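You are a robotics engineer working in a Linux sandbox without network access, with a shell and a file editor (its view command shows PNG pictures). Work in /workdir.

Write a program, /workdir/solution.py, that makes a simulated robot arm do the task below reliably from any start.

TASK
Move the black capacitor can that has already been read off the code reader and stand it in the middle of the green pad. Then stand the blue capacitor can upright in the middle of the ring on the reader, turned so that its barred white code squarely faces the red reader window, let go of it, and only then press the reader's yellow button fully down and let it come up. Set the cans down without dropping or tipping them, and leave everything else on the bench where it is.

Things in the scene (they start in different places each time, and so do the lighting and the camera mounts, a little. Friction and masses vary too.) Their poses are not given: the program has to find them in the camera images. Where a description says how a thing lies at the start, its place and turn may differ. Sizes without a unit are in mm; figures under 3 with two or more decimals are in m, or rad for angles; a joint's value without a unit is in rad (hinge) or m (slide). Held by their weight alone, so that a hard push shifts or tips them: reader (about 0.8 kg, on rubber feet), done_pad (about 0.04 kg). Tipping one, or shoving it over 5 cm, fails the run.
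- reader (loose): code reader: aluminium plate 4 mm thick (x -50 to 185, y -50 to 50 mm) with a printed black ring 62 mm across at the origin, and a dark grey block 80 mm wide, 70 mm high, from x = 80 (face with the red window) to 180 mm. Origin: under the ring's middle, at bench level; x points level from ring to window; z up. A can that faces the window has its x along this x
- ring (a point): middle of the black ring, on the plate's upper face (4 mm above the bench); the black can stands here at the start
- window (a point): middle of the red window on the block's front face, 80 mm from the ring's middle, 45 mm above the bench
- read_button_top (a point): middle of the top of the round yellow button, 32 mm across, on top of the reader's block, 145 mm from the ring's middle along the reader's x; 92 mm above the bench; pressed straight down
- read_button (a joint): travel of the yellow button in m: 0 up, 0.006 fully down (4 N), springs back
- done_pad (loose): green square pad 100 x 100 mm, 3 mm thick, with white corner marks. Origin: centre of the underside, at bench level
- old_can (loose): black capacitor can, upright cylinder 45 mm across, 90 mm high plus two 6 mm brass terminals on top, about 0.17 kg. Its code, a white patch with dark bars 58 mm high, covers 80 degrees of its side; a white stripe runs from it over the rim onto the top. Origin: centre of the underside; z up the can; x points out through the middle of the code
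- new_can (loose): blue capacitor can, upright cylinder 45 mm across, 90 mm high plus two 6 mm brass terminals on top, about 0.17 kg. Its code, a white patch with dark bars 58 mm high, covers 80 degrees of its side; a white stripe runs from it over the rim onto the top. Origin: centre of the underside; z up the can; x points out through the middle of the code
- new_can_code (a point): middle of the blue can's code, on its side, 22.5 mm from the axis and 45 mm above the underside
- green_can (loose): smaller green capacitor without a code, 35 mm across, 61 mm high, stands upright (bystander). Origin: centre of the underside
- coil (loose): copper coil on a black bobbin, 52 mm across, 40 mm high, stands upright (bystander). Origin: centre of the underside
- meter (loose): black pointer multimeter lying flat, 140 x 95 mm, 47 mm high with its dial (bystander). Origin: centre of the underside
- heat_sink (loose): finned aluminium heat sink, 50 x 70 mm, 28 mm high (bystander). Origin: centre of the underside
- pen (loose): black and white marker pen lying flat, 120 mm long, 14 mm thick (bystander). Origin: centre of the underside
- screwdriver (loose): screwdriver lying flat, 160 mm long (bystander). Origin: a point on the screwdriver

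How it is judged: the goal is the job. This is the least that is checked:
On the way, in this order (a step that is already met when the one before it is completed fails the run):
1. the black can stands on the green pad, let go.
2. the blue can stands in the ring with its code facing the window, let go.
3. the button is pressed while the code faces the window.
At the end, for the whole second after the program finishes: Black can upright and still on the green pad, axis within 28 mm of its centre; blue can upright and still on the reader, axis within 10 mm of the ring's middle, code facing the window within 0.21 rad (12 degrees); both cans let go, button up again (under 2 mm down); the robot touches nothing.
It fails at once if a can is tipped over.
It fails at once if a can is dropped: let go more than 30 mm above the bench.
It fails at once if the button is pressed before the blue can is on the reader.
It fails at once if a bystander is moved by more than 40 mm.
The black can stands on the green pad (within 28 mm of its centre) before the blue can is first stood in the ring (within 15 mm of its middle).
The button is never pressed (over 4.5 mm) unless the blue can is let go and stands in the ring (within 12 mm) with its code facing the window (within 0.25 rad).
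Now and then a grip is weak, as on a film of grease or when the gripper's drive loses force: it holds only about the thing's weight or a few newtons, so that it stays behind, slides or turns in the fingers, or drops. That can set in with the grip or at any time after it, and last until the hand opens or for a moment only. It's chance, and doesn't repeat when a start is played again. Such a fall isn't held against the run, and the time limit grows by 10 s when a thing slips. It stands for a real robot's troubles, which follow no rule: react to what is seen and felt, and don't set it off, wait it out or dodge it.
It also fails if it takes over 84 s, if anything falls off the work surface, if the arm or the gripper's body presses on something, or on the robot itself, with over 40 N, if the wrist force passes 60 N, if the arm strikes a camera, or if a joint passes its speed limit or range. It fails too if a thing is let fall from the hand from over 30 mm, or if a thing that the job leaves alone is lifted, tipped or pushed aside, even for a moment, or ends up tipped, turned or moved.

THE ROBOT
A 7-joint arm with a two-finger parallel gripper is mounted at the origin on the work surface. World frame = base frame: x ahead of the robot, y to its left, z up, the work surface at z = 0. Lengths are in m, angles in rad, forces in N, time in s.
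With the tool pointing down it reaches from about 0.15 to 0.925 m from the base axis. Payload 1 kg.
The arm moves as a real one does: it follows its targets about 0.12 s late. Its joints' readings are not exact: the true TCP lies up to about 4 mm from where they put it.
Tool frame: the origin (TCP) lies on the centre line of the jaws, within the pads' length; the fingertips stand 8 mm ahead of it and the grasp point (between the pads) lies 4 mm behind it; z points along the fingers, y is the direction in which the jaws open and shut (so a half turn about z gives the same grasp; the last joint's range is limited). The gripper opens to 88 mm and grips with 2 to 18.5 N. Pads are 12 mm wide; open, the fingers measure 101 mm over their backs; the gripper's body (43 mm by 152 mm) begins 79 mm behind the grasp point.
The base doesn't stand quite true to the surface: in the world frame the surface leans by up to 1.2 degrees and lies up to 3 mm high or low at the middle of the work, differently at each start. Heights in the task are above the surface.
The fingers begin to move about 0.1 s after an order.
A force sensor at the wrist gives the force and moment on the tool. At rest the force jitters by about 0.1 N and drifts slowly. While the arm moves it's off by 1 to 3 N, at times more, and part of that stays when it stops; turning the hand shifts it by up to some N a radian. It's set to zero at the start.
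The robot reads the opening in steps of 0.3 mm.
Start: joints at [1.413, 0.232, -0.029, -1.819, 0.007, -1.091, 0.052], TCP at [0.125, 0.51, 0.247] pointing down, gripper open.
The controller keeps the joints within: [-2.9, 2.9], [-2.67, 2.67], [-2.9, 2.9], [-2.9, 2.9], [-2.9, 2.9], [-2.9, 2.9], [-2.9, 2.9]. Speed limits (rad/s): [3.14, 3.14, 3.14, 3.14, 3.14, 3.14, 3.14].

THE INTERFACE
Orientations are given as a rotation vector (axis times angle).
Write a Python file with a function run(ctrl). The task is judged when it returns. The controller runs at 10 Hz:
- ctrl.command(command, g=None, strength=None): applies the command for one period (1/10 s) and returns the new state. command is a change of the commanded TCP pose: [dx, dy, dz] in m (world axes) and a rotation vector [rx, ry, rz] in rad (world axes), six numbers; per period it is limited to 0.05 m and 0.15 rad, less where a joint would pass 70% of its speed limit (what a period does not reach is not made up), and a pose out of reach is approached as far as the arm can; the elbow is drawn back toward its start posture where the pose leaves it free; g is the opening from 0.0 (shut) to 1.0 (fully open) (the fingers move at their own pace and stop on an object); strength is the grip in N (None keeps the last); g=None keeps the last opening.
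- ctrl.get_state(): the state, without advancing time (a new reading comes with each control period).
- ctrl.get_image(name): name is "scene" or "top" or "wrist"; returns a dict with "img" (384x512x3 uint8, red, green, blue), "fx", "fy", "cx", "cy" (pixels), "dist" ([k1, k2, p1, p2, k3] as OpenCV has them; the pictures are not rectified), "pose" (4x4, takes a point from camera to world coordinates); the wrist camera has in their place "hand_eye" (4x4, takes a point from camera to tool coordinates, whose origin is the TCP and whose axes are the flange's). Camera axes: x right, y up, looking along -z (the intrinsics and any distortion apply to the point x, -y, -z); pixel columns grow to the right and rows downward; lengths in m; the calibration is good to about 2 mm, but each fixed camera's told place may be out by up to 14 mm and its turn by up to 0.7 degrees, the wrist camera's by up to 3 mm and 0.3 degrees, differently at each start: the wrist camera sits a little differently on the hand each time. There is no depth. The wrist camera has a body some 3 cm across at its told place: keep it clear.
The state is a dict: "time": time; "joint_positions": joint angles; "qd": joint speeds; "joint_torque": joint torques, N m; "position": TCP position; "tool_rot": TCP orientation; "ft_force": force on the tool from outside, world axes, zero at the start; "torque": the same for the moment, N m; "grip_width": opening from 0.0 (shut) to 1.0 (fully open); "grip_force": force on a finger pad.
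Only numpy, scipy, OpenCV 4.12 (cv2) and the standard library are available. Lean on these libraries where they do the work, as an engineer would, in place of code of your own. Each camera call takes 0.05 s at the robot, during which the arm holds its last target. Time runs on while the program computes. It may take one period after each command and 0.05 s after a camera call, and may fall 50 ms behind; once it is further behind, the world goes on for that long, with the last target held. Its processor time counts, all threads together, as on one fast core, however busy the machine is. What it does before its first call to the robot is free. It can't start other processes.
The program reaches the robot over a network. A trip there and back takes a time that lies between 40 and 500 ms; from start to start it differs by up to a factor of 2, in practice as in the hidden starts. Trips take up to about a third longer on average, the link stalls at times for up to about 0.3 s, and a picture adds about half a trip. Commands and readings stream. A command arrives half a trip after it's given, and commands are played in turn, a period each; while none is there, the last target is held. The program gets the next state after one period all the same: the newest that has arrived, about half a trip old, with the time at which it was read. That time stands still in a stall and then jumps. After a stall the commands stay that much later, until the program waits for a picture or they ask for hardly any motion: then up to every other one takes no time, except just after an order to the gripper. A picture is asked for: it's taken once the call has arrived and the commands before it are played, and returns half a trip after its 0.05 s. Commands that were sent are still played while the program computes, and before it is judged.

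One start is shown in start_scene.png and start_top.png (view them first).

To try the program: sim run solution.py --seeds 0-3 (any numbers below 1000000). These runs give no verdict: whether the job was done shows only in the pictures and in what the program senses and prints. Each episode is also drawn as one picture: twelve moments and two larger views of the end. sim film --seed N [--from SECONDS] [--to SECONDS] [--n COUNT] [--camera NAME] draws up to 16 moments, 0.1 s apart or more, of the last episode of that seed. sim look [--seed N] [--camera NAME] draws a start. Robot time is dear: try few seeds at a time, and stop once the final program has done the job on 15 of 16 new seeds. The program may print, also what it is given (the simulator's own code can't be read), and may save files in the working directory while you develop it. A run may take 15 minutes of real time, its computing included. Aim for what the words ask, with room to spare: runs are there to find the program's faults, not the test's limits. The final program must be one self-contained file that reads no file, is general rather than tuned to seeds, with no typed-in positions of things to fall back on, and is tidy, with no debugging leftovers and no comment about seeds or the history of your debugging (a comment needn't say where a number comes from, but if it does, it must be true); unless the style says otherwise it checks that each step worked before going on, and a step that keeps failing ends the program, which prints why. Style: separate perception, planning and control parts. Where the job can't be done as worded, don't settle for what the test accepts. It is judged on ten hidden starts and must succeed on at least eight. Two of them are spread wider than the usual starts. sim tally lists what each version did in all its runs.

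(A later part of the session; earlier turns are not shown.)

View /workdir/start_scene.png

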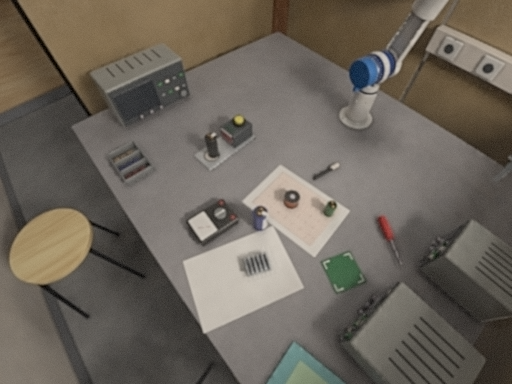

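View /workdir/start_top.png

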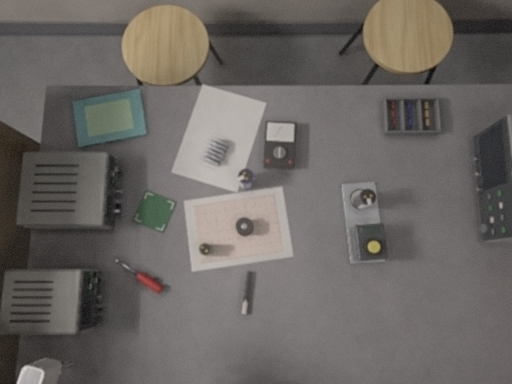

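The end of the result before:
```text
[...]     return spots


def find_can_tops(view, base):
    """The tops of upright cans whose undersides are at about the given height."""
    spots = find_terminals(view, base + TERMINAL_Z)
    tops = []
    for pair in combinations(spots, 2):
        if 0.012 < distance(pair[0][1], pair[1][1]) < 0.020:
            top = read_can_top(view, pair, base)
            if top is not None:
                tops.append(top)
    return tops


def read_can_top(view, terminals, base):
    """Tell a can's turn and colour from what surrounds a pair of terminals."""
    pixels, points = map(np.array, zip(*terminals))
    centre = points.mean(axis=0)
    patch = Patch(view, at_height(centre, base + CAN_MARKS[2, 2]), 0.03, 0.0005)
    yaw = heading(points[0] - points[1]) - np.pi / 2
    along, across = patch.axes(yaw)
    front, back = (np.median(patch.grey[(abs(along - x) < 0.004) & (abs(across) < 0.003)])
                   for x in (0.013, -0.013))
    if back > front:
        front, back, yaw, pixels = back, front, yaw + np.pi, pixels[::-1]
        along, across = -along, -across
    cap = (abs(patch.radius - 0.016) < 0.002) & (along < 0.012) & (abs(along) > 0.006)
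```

```bash
cd /workdir; md5sum solution.py; sim run solution.py --seeds 100-103; sim run solution.py --seeds 104-107
```

```text
2d21c290806a730cd38f5fedad799c2c  solution.py
seed 100: ran (46.55 s, 0.86 s of it while the program computed)
  peaks (forces smoothed over 0.04 s; joint_speed as a share of its limit): {'wrist_N': 18.92, 'joint_speed': 0.47}
  printed:
     21.9 s  the black can stands 2.8 mm from its goal
     38.3 s  the blue can stands 3.0 mm from its goal, turned by 0.3 deg
     44.7 s  the button met its stop 6.6 mm down
     45.2 s  done
seed 101: ran (46.39 s, 0.69 s of it while the program computed)
  peaks (forces smoothed over 0.04 s; joint_speed as a share of its limit): {'wrist_N': 15.12, 'joint_speed': 0.45}
  printed:
     21.7 s  the black can stands 1.9 mm from its goal
     37.7 s  the blue can stands 0.8 mm from its goal, turned by 0.6 deg
     44.6 s  the button met its stop 11.1 mm down
     45.1 s  done
seed 102: ran (46.23 s, 0.82 s of it while the program computed)
  peaks (forces smoothed over 0.04 s; joint_speed as a share of its limit): {'wrist_N': 18.46, 'joint_speed': 0.5}
  printed:
     21.8 s  the black can stands 1.1 mm from its goal
     38.3 s  the blue can stands 0.9 mm from its goal, turned by 0.2 deg
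     44.4 s  the button met its stop 4.3 mm down
     44.9 s  done
seed 103: ran (47.24 s, 0.74 s of it while the program computed)
  peaks (forces smoothed over 0.04 s; joint_speed as a share of its limit): {'wrist_N': 21.58, 'joint_speed': 0.51}
  printed:
     23.1 s  the black can stands 1.9 mm from its goal
     38.4 s  the blue can stands 1.5 mm from its goal, turned by 0.2 deg
     45.4 s  the button met its stop 9.6 mm down
     45.9 s  done
seed 100 drawn, picture: /workdir/pics/film_34_100.png
seed 101 drawn, picture: /workdir/pics/film_34_101.png
seed 102 drawn, picture: /workdir/pics/film_34_102.png
seed 103 drawn, picture: /workdir/pics/film_34_103.png
4 run
seed 104: ran (42.21 s, 0.8 s of it while the program computed)
  peaks (forces smoothed over 0.04 s; joint_speed as a share of its limit): {'wrist_N': 13.2, 'joint_speed': 0.46}
  printed:
     19.8 s  the black can stands 1.4 mm from its goal
     34.6 s  the blue can stands 3.2 mm from its goal, turned by 0.4 deg
     40.4 s  the button met its stop 5.0 mm down
     40.9 s  done
seed 105: ran (44.44 s, 0.76 s of it while the program computed)
  peaks (forces smoothed over 0.04 s; joint_speed as a share of its limit): {'wrist_N': 17.01, 'joint_speed': 0.46}
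  printed:
     21.8 s  the black can stands 1.3 mm from its goal
     36.5 s  the blue can stands 1.3 mm from its goal, turned by -0.3 deg
     42.6 s  the button met its stop 6.0 mm down
     43.1 s  done
seed 106: ran (46.33 s, 0.69 s of it while the program computed)
  peaks (forces smoothed over 0.04 s; joint_speed as a share of its limit): {'wrist_N': 20.14, 'joint_speed': 0.45}
  printed:
     21.9 s  the black can stands 1.7 mm from its goal
     37.6 s  the blue can stands 3.1 mm from its goal, turned by -0.2 deg
     44.5 s  the button met its stop 9.6 mm down
     45.0 s  done
seed 107: ran (55.0 s, 0.93 s of it while the program computed)
  peaks (forces smoothed over 0.04 s; joint_speed as a share of its limit): {'wrist_N': 16.07, 'joint_speed': 0.42}
  printed:
     23.0 s  the black can stands 3.8 mm from its goal
     28.6 s  the grip on the blue can is weak
     29.8 s  the fingers are empty
     31.2 s  the blue can stands 324.8 mm from its goal, turned by -165.4 deg
     47.2 s  the blue can stands 2.5 mm from its goal, turned by 0.3 deg
     53.1 s  the button met its stop 4.6 mm down
     53.7 s  done
seed 104 drawn, picture: /workdir/pics/film_38_104.png
seed 105 drawn, picture: /workdir/pics/film_38_105.png
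seed 106 drawn, picture: /workdir/pics/film_38_106.png
seed 107 drawn, picture: /workdir/pics/film_38_107.png
4 run
```

```bash
cd /workdir; sim run solution.py --seeds 108-111; sim run solution.py --seeds 112-115; python3 - <<'E'
import cv2,glob,mont,re
fs=sorted([f for f in glob.glob('pics/film_*_1[01][0-9].png')],key=lambda f:f[-7:])
print(fs)
ims=[cv2.resize(cv2.imread(f)[675:],None,fx=.8,fy=.8,interpolation=cv2.INTER_AREA) for f in fs]
mont.mont(ims[:8],2,'m1.png');mont.mont(ims[8:],2,'m2.png')
E
```

View /workdir/m1.png

View /workdir/m2.png

```text
seed 108: ran (45.9 s, 0.65 s of it while the program computed)
  peaks (forces smoothed over 0.04 s; joint_speed as a share of its limit): {'wrist_N': 14.93, 'joint_speed': 0.44}
  printed:
     22.2 s  the black can stands 3.1 mm from its goal
     37.6 s  the blue can stands 2.6 mm from its goal, turned by 1.1 deg
     44.1 s  the button met its stop 7.1 mm down
     44.6 s  done
seed 109: ran (46.28 s, 0.75 s of it while the program computed)
  peaks (forces smoothed over 0.04 s; joint_speed as a share of its limit): {'wrist_N': 19.22, 'joint_speed': 0.41}
  printed:
     22.8 s  the black can stands 2.2 mm from its goal
     37.4 s  the blue can stands 0.7 mm from its goal, turned by 0.6 deg
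     44.4 s  the button met its stop 9.1 mm down
     45.0 s  done
seed 110: ran (46.38 s, 0.62 s of it while the program computed)
  peaks (forces smoothed over 0.04 s; joint_speed as a share of its limit): {'wrist_N': 17.61, 'joint_speed': 0.43}
  printed:
     21.1 s  the black can stands 1.5 mm from its goal
     37.2 s  the blue can stands 1.8 mm from its goal, turned by 0.8 deg
     44.5 s  the button met its stop 11.4 mm down
     45.0 s  done
seed 111: ran (52.78 s, 0.87 s of it while the program computed)
  peaks (forces smoothed over 0.04 s; joint_speed as a share of its limit): {'wrist_N': 20.63, 'joint_speed': 0.43}
  printed:
     22.5 s  the black can stands 1.5 mm from its goal
     27.0 s  the grip on the blue can is weak
     29.4 s  the blue can stands 405.4 mm from its goal, turned by 11.0 deg
     44.4 s  the blue can stands 1.2 mm from its goal, turned by 0.1 deg
     50.9 s  the button met its stop 7.3 mm down
     51.4 s  done
seed 108 drawn, picture: /workdir/pics/film_42_108.png
seed 109 drawn, picture: /workdir/pics/film_42_109.png
seed 110 drawn, picture: /workdir/pics/film_42_110.png
seed 111 drawn, picture: /workdir/pics/film_42_111.png
4 run
seed 112: ran (46.47 s, 0.71 s of it while the program computed)
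  peaks (forces smoothed over 0.04 s; joint_speed as a share of its limit): {'wrist_N': 14.42, 'joint_speed': 0.5}
  printed:
     22.6 s  the black can stands 2.7 mm from its goal
     37.7 s  the blue can stands 1.9 mm from its goal, turned by -0.5 deg
     44.7 s  the button met its stop 9.7 mm down
     45.1 s  done
seed 113: ran (46.06 s, 0.77 s of it while the program computed)
  peaks (forces smoothed over 0.04 s; joint_speed as a share of its limit): {'wrist_N': 15.84, 'joint_speed': 0.45}
  printed:
     22.6 s  the black can stands 0.7 mm from its goal
     38.1 s  the blue can stands 1.0 mm from its goal, turned by -0.1 deg
     44.3 s  the button met its stop 6.3 mm down
     44.7 s  done
seed 114: ran (47.85 s, 0.74 s of it while the program computed)
  peaks (forces smoothed over 0.04 s; joint_speed as a share of its limit): {'wrist_N': 15.23, 'joint_speed': 0.45}
  printed:
     22.7 s  the black can stands 2.1 mm from its goal
     39.3 s  the blue can stands 1.5 mm from its goal, turned by 0.5 deg
     46.0 s  the button met its stop 8.7 mm down
     46.5 s  done
seed 115: ran (54.95 s, 1.76 s of it while the program computed)
  peaks (forces smoothed over 0.04 s; joint_speed as a share of its limit): {'wrist_N': 15.24, 'joint_speed': 0.45}
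  printed:
     10.7 s  the grip on the black can is weak
     13.0 s  the black can stands 311.1 mm from its goal
     27.4 s  the black can stands 1.5 mm from its goal
     31.5 s  the grip on the blue can is weak
     33.7 s  the blue can stands 245.5 mm from its goal, turned by -42.2 deg
     47.4 s  the blue can stands 0.8 mm from its goal, turned by 0.7 deg
     53.1 s  the button met its stop 3.1 mm down
     53.6 s  done
seed 112 drawn, picture: /workdir/pics/film_46_112.png
seed 113 drawn, picture: /workdir/pics/film_46_113.png
seed 114 drawn, picture: /workdir/pics/film_46_114.png
seed 115 drawn, picture: /workdir/pics/film_46_115.png
4 run
['pics/film_34_100.png', 'pics/film_34_101.png', 'pics/film_34_102.png', 'pics/film_34_103.png', 'pics/film_38_104.png', 'pics/film_38_105.png', 'pics/film_38_106.png', 'pics/film_38_107.png', 'pics/film_42_108.png', 'pics/film_42_109.png', 'pics/film_42_110.png', 'pics/film_42_111.png', 'pics/film_46_112.png', 'pics/film_46_113.png', 'pics/film_46_114.png', 'pics/film_46_115.png']
```

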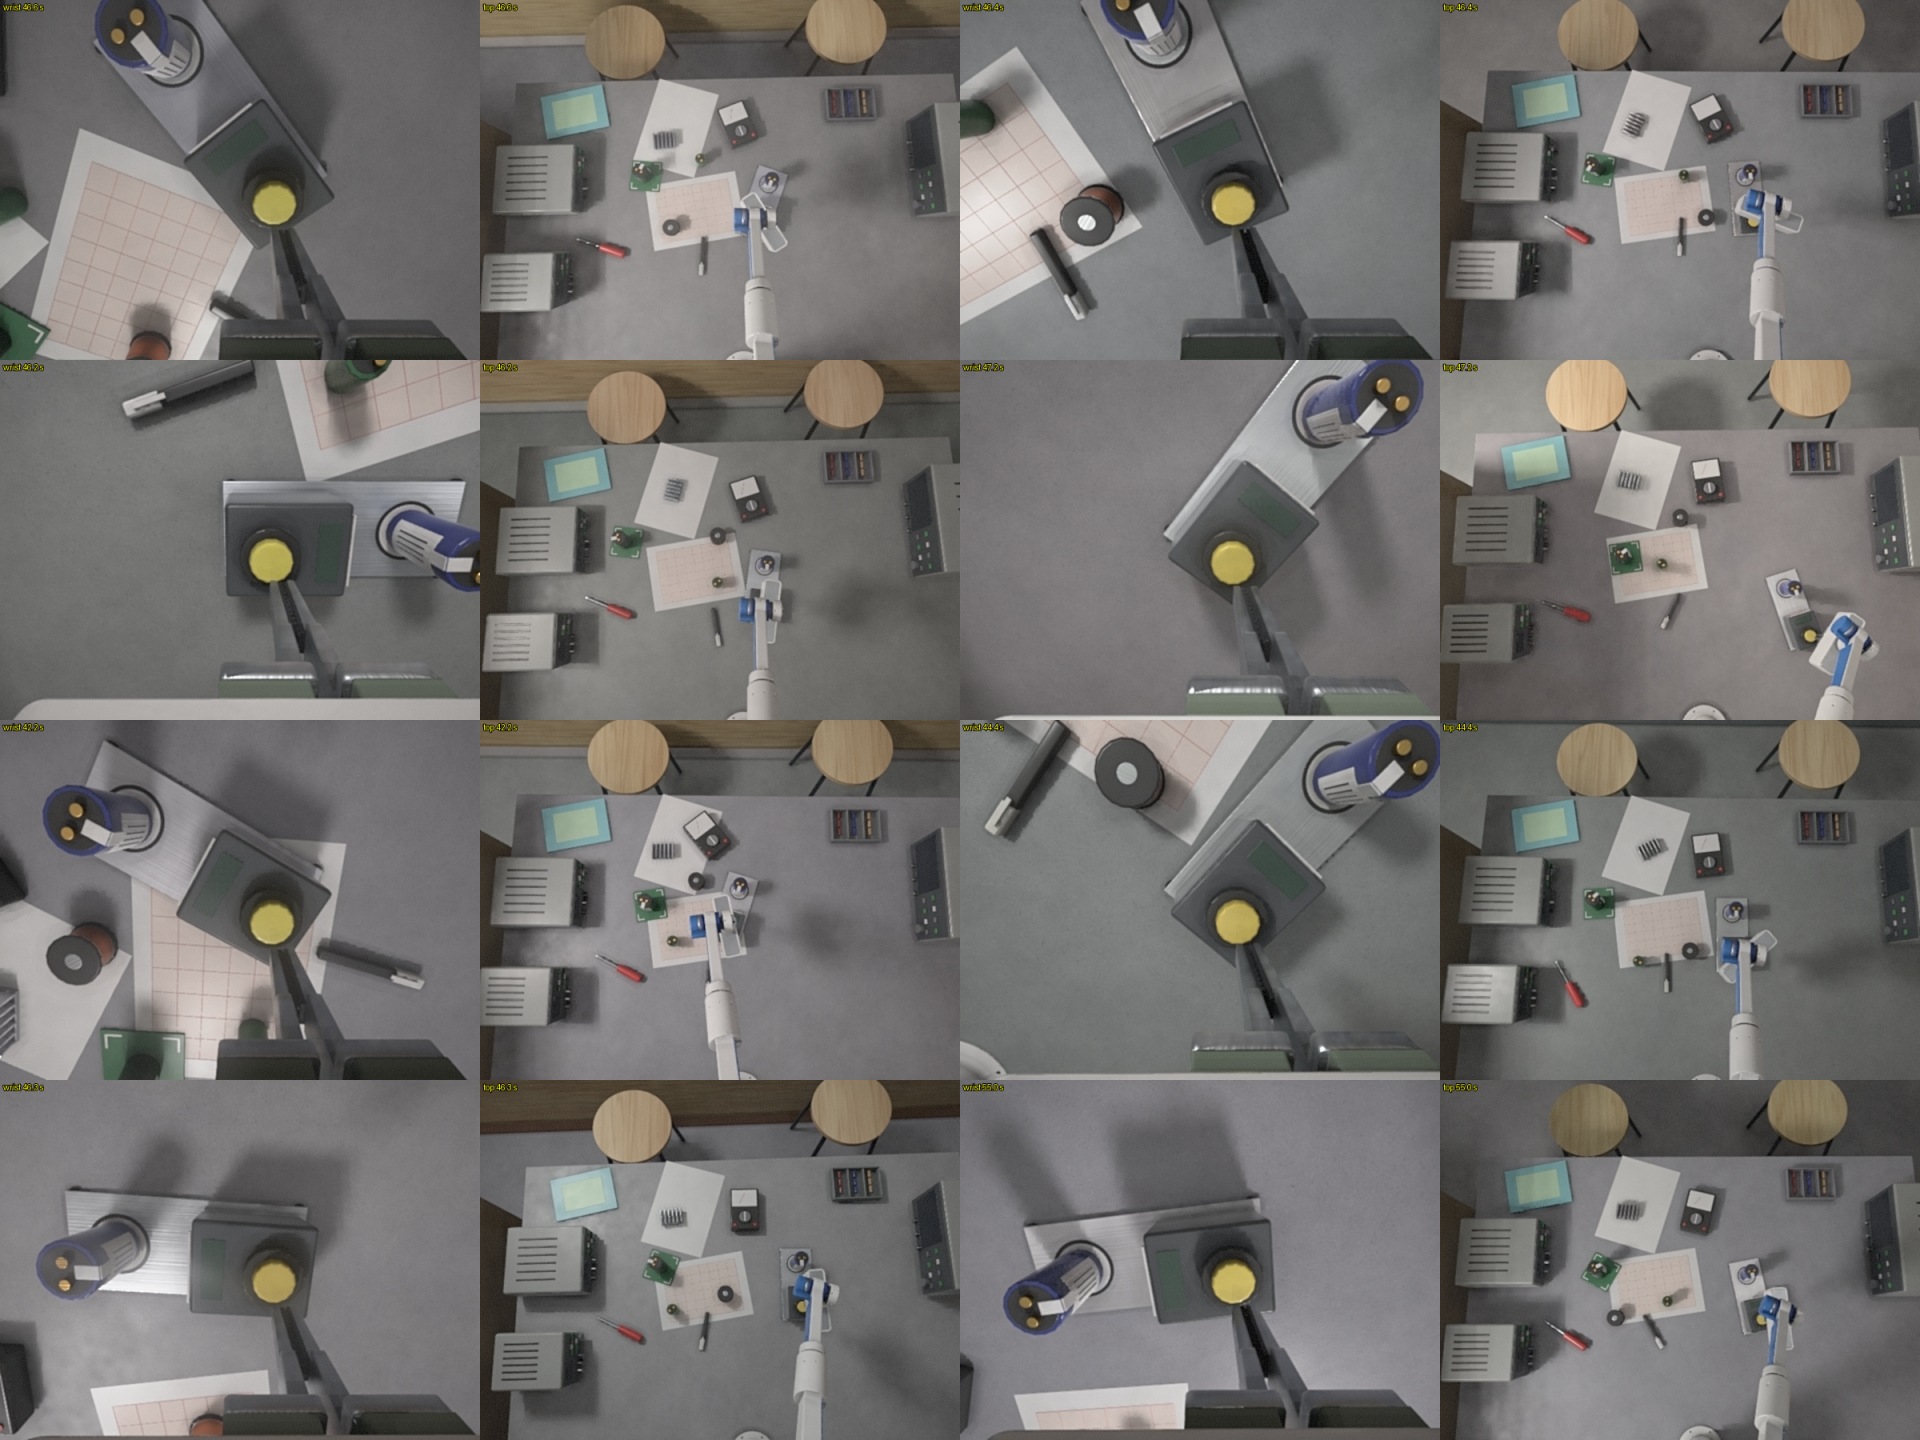

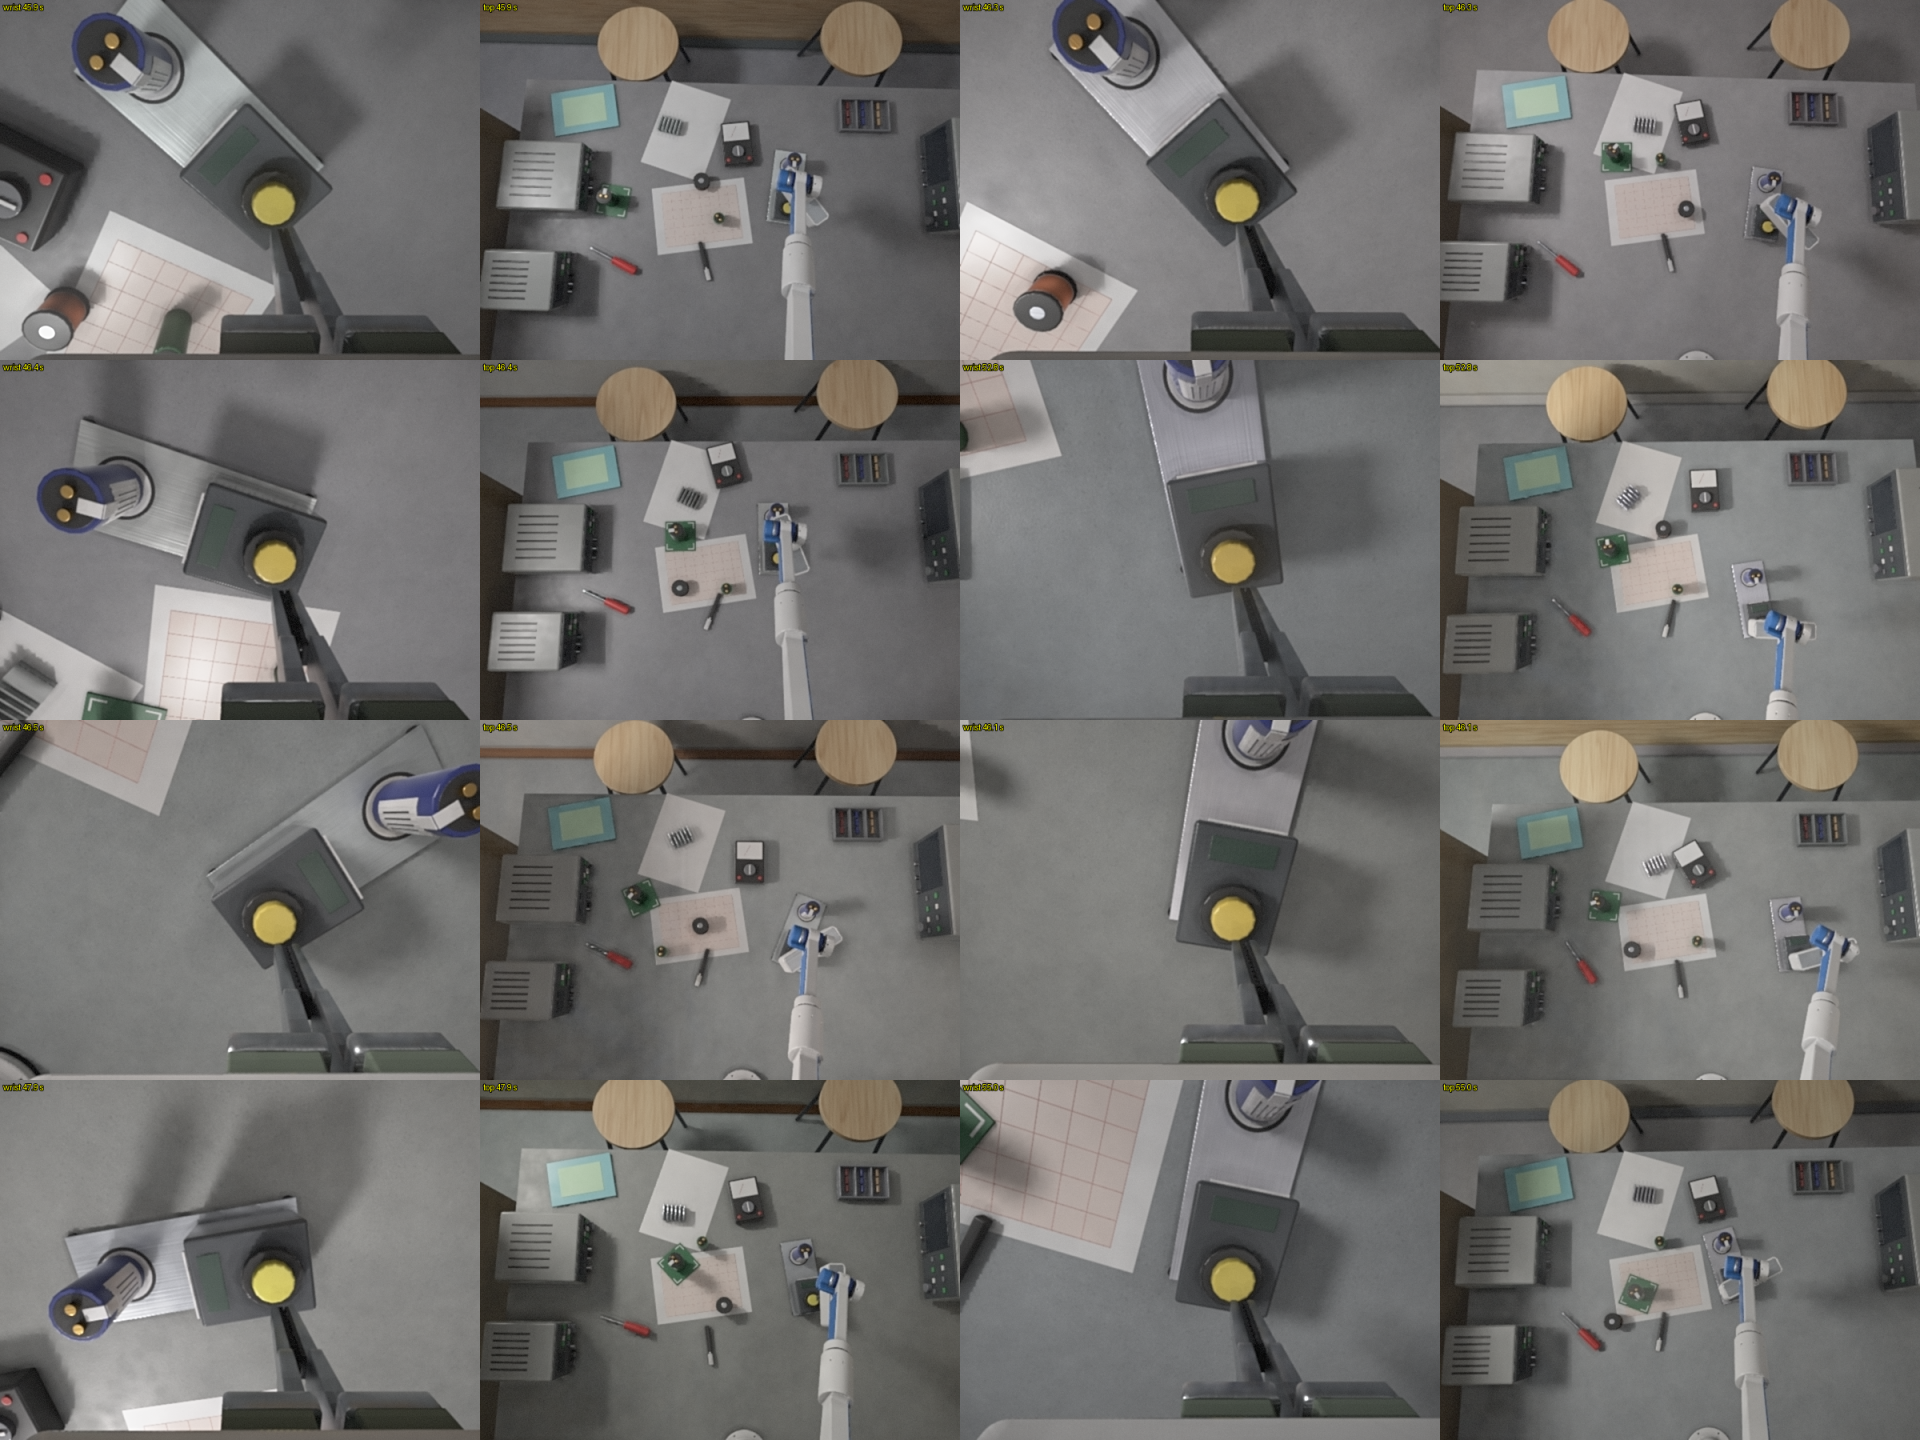

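```bash
cd /workdir; for s in $(seq 100 115); do f=$(sim look --seed $s --camera top | awk '{print $2}'); mv $f L/top_$s.png; done; python3 - <<'E'
import cv2,glob,mont,numpy as np
ims=[]
for s in range(100,116):
    e=cv2.resize(cv2.imread(glob.glob(f'pics/film_*_{s}.png')[0])[675:1125,600:],(512,384),interpolation=cv2.INTER_AREA)
    a=cv2.imread(f'L/top_{s}.png');g=[cv2.GaussianBlur(cv2.cvtColor(x,6),(0,0),.7).astype('f4') for x in(a,e)];g[1]*=np.median(g[0])/np.median(g[1])
    ims.append(cv2.resize(np.dstack([g[1],g[1],g[0]]).clip(0,255).astype('u1')[80:330,90:400],None,fx=1.5,fy=1.5))
mont.mont(ims,4,'m1.png')
E
cp $(sim film --seed 107 --from 27.6 --to 29.8 --n 12 --camera wrist | awk '{print $2}') m2.png; md5sum solution.py; grep -n -i 'debug\|seed\|open(\|pickle' solution.py; sim tally | tail -25
```

View /workdir/m1.png

View /workdir/m2.png

```text
2d21c290806a730cd38f5fedad799c2c  solution.py
version 1, probe.py: 1 runs, on seeds 1; peak wrist force 0 N, highest fall 0 mm, largest shift of a thing to be left alone 0 mm
version 2, probe.py: 1 runs, on seeds 1; peak wrist force 1 N, highest fall 0 mm, largest shift of a thing to be left alone 0 mm
version 3, dev.py: 5 runs, on seeds 1,22-25; peak wrist force 17 N, highest fall 0 mm, largest shift of a thing to be left alone 0 mm
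version 4, drop.py: 2 runs, on seeds 24-25; peak wrist force 2 N, highest fall 87 mm, largest shift of a thing to be left alone 0 mm
version 5, drop.py: 15 runs, on seeds 11-12,15-18,24-25,35-38; peak wrist force 23 N, highest fall 95 mm, largest shift of a thing to be left alone 27 mm
version 6, dev.py: 6 runs, on seeds 26-29,34-35; peak wrist force 16 N, highest fall 0 mm, largest shift of a thing to be left alone 0 mm
version 7, solution.py as it stands: 16 runs, on seeds 100-115; peak wrist force 22 N, highest fall 0 mm, largest shift of a thing to be left alone 0 mm
```

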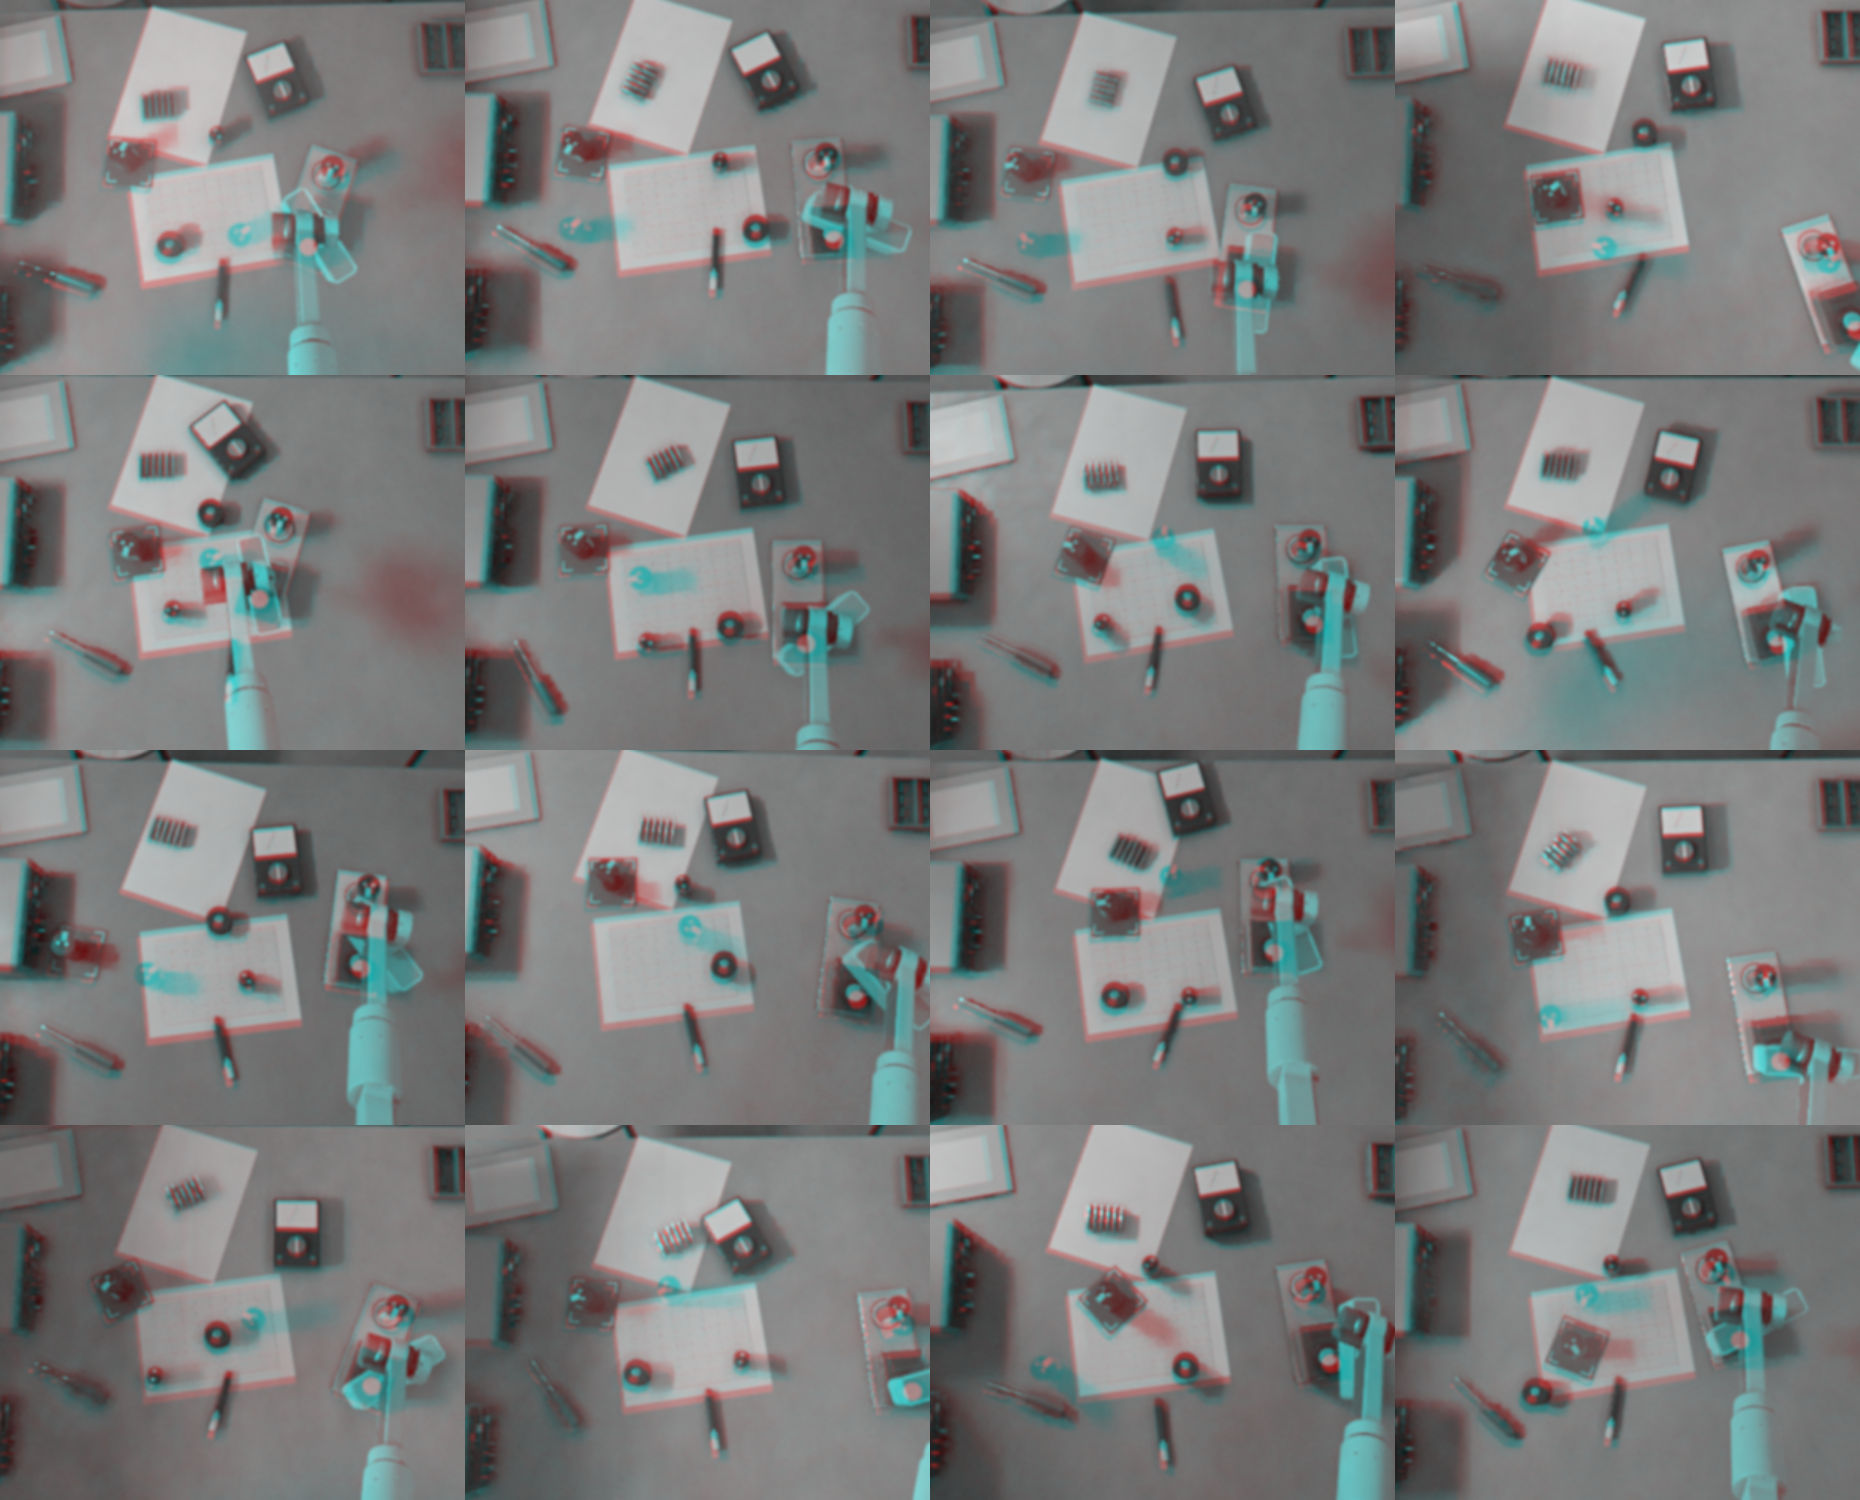

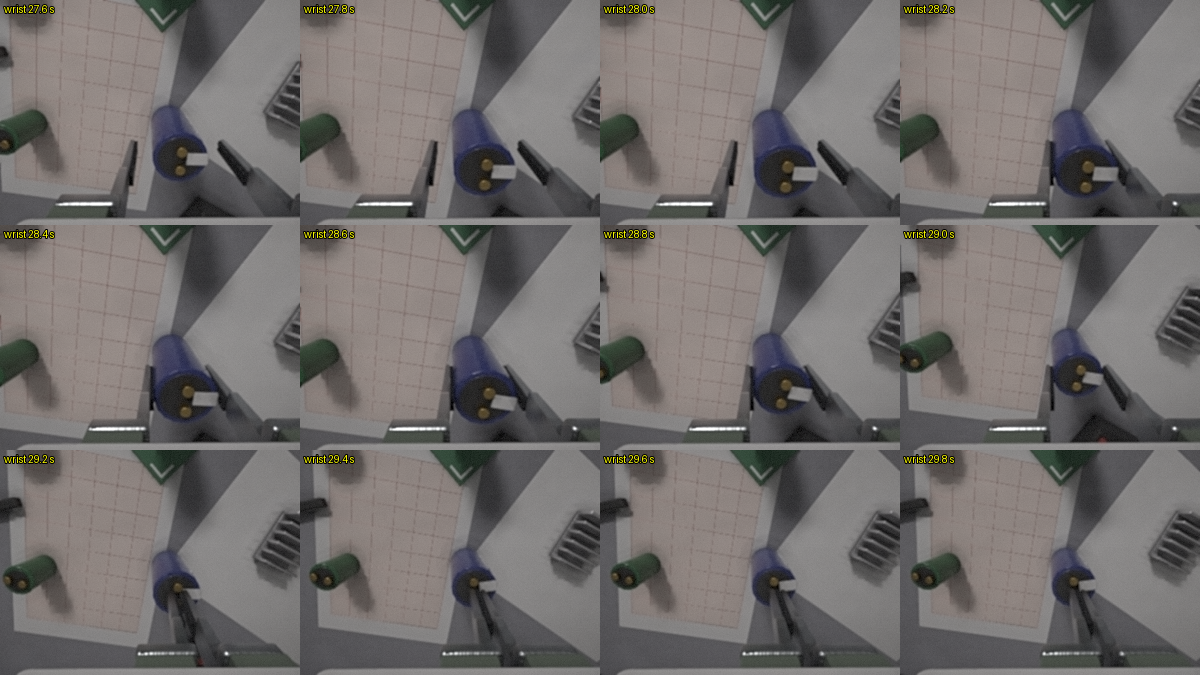

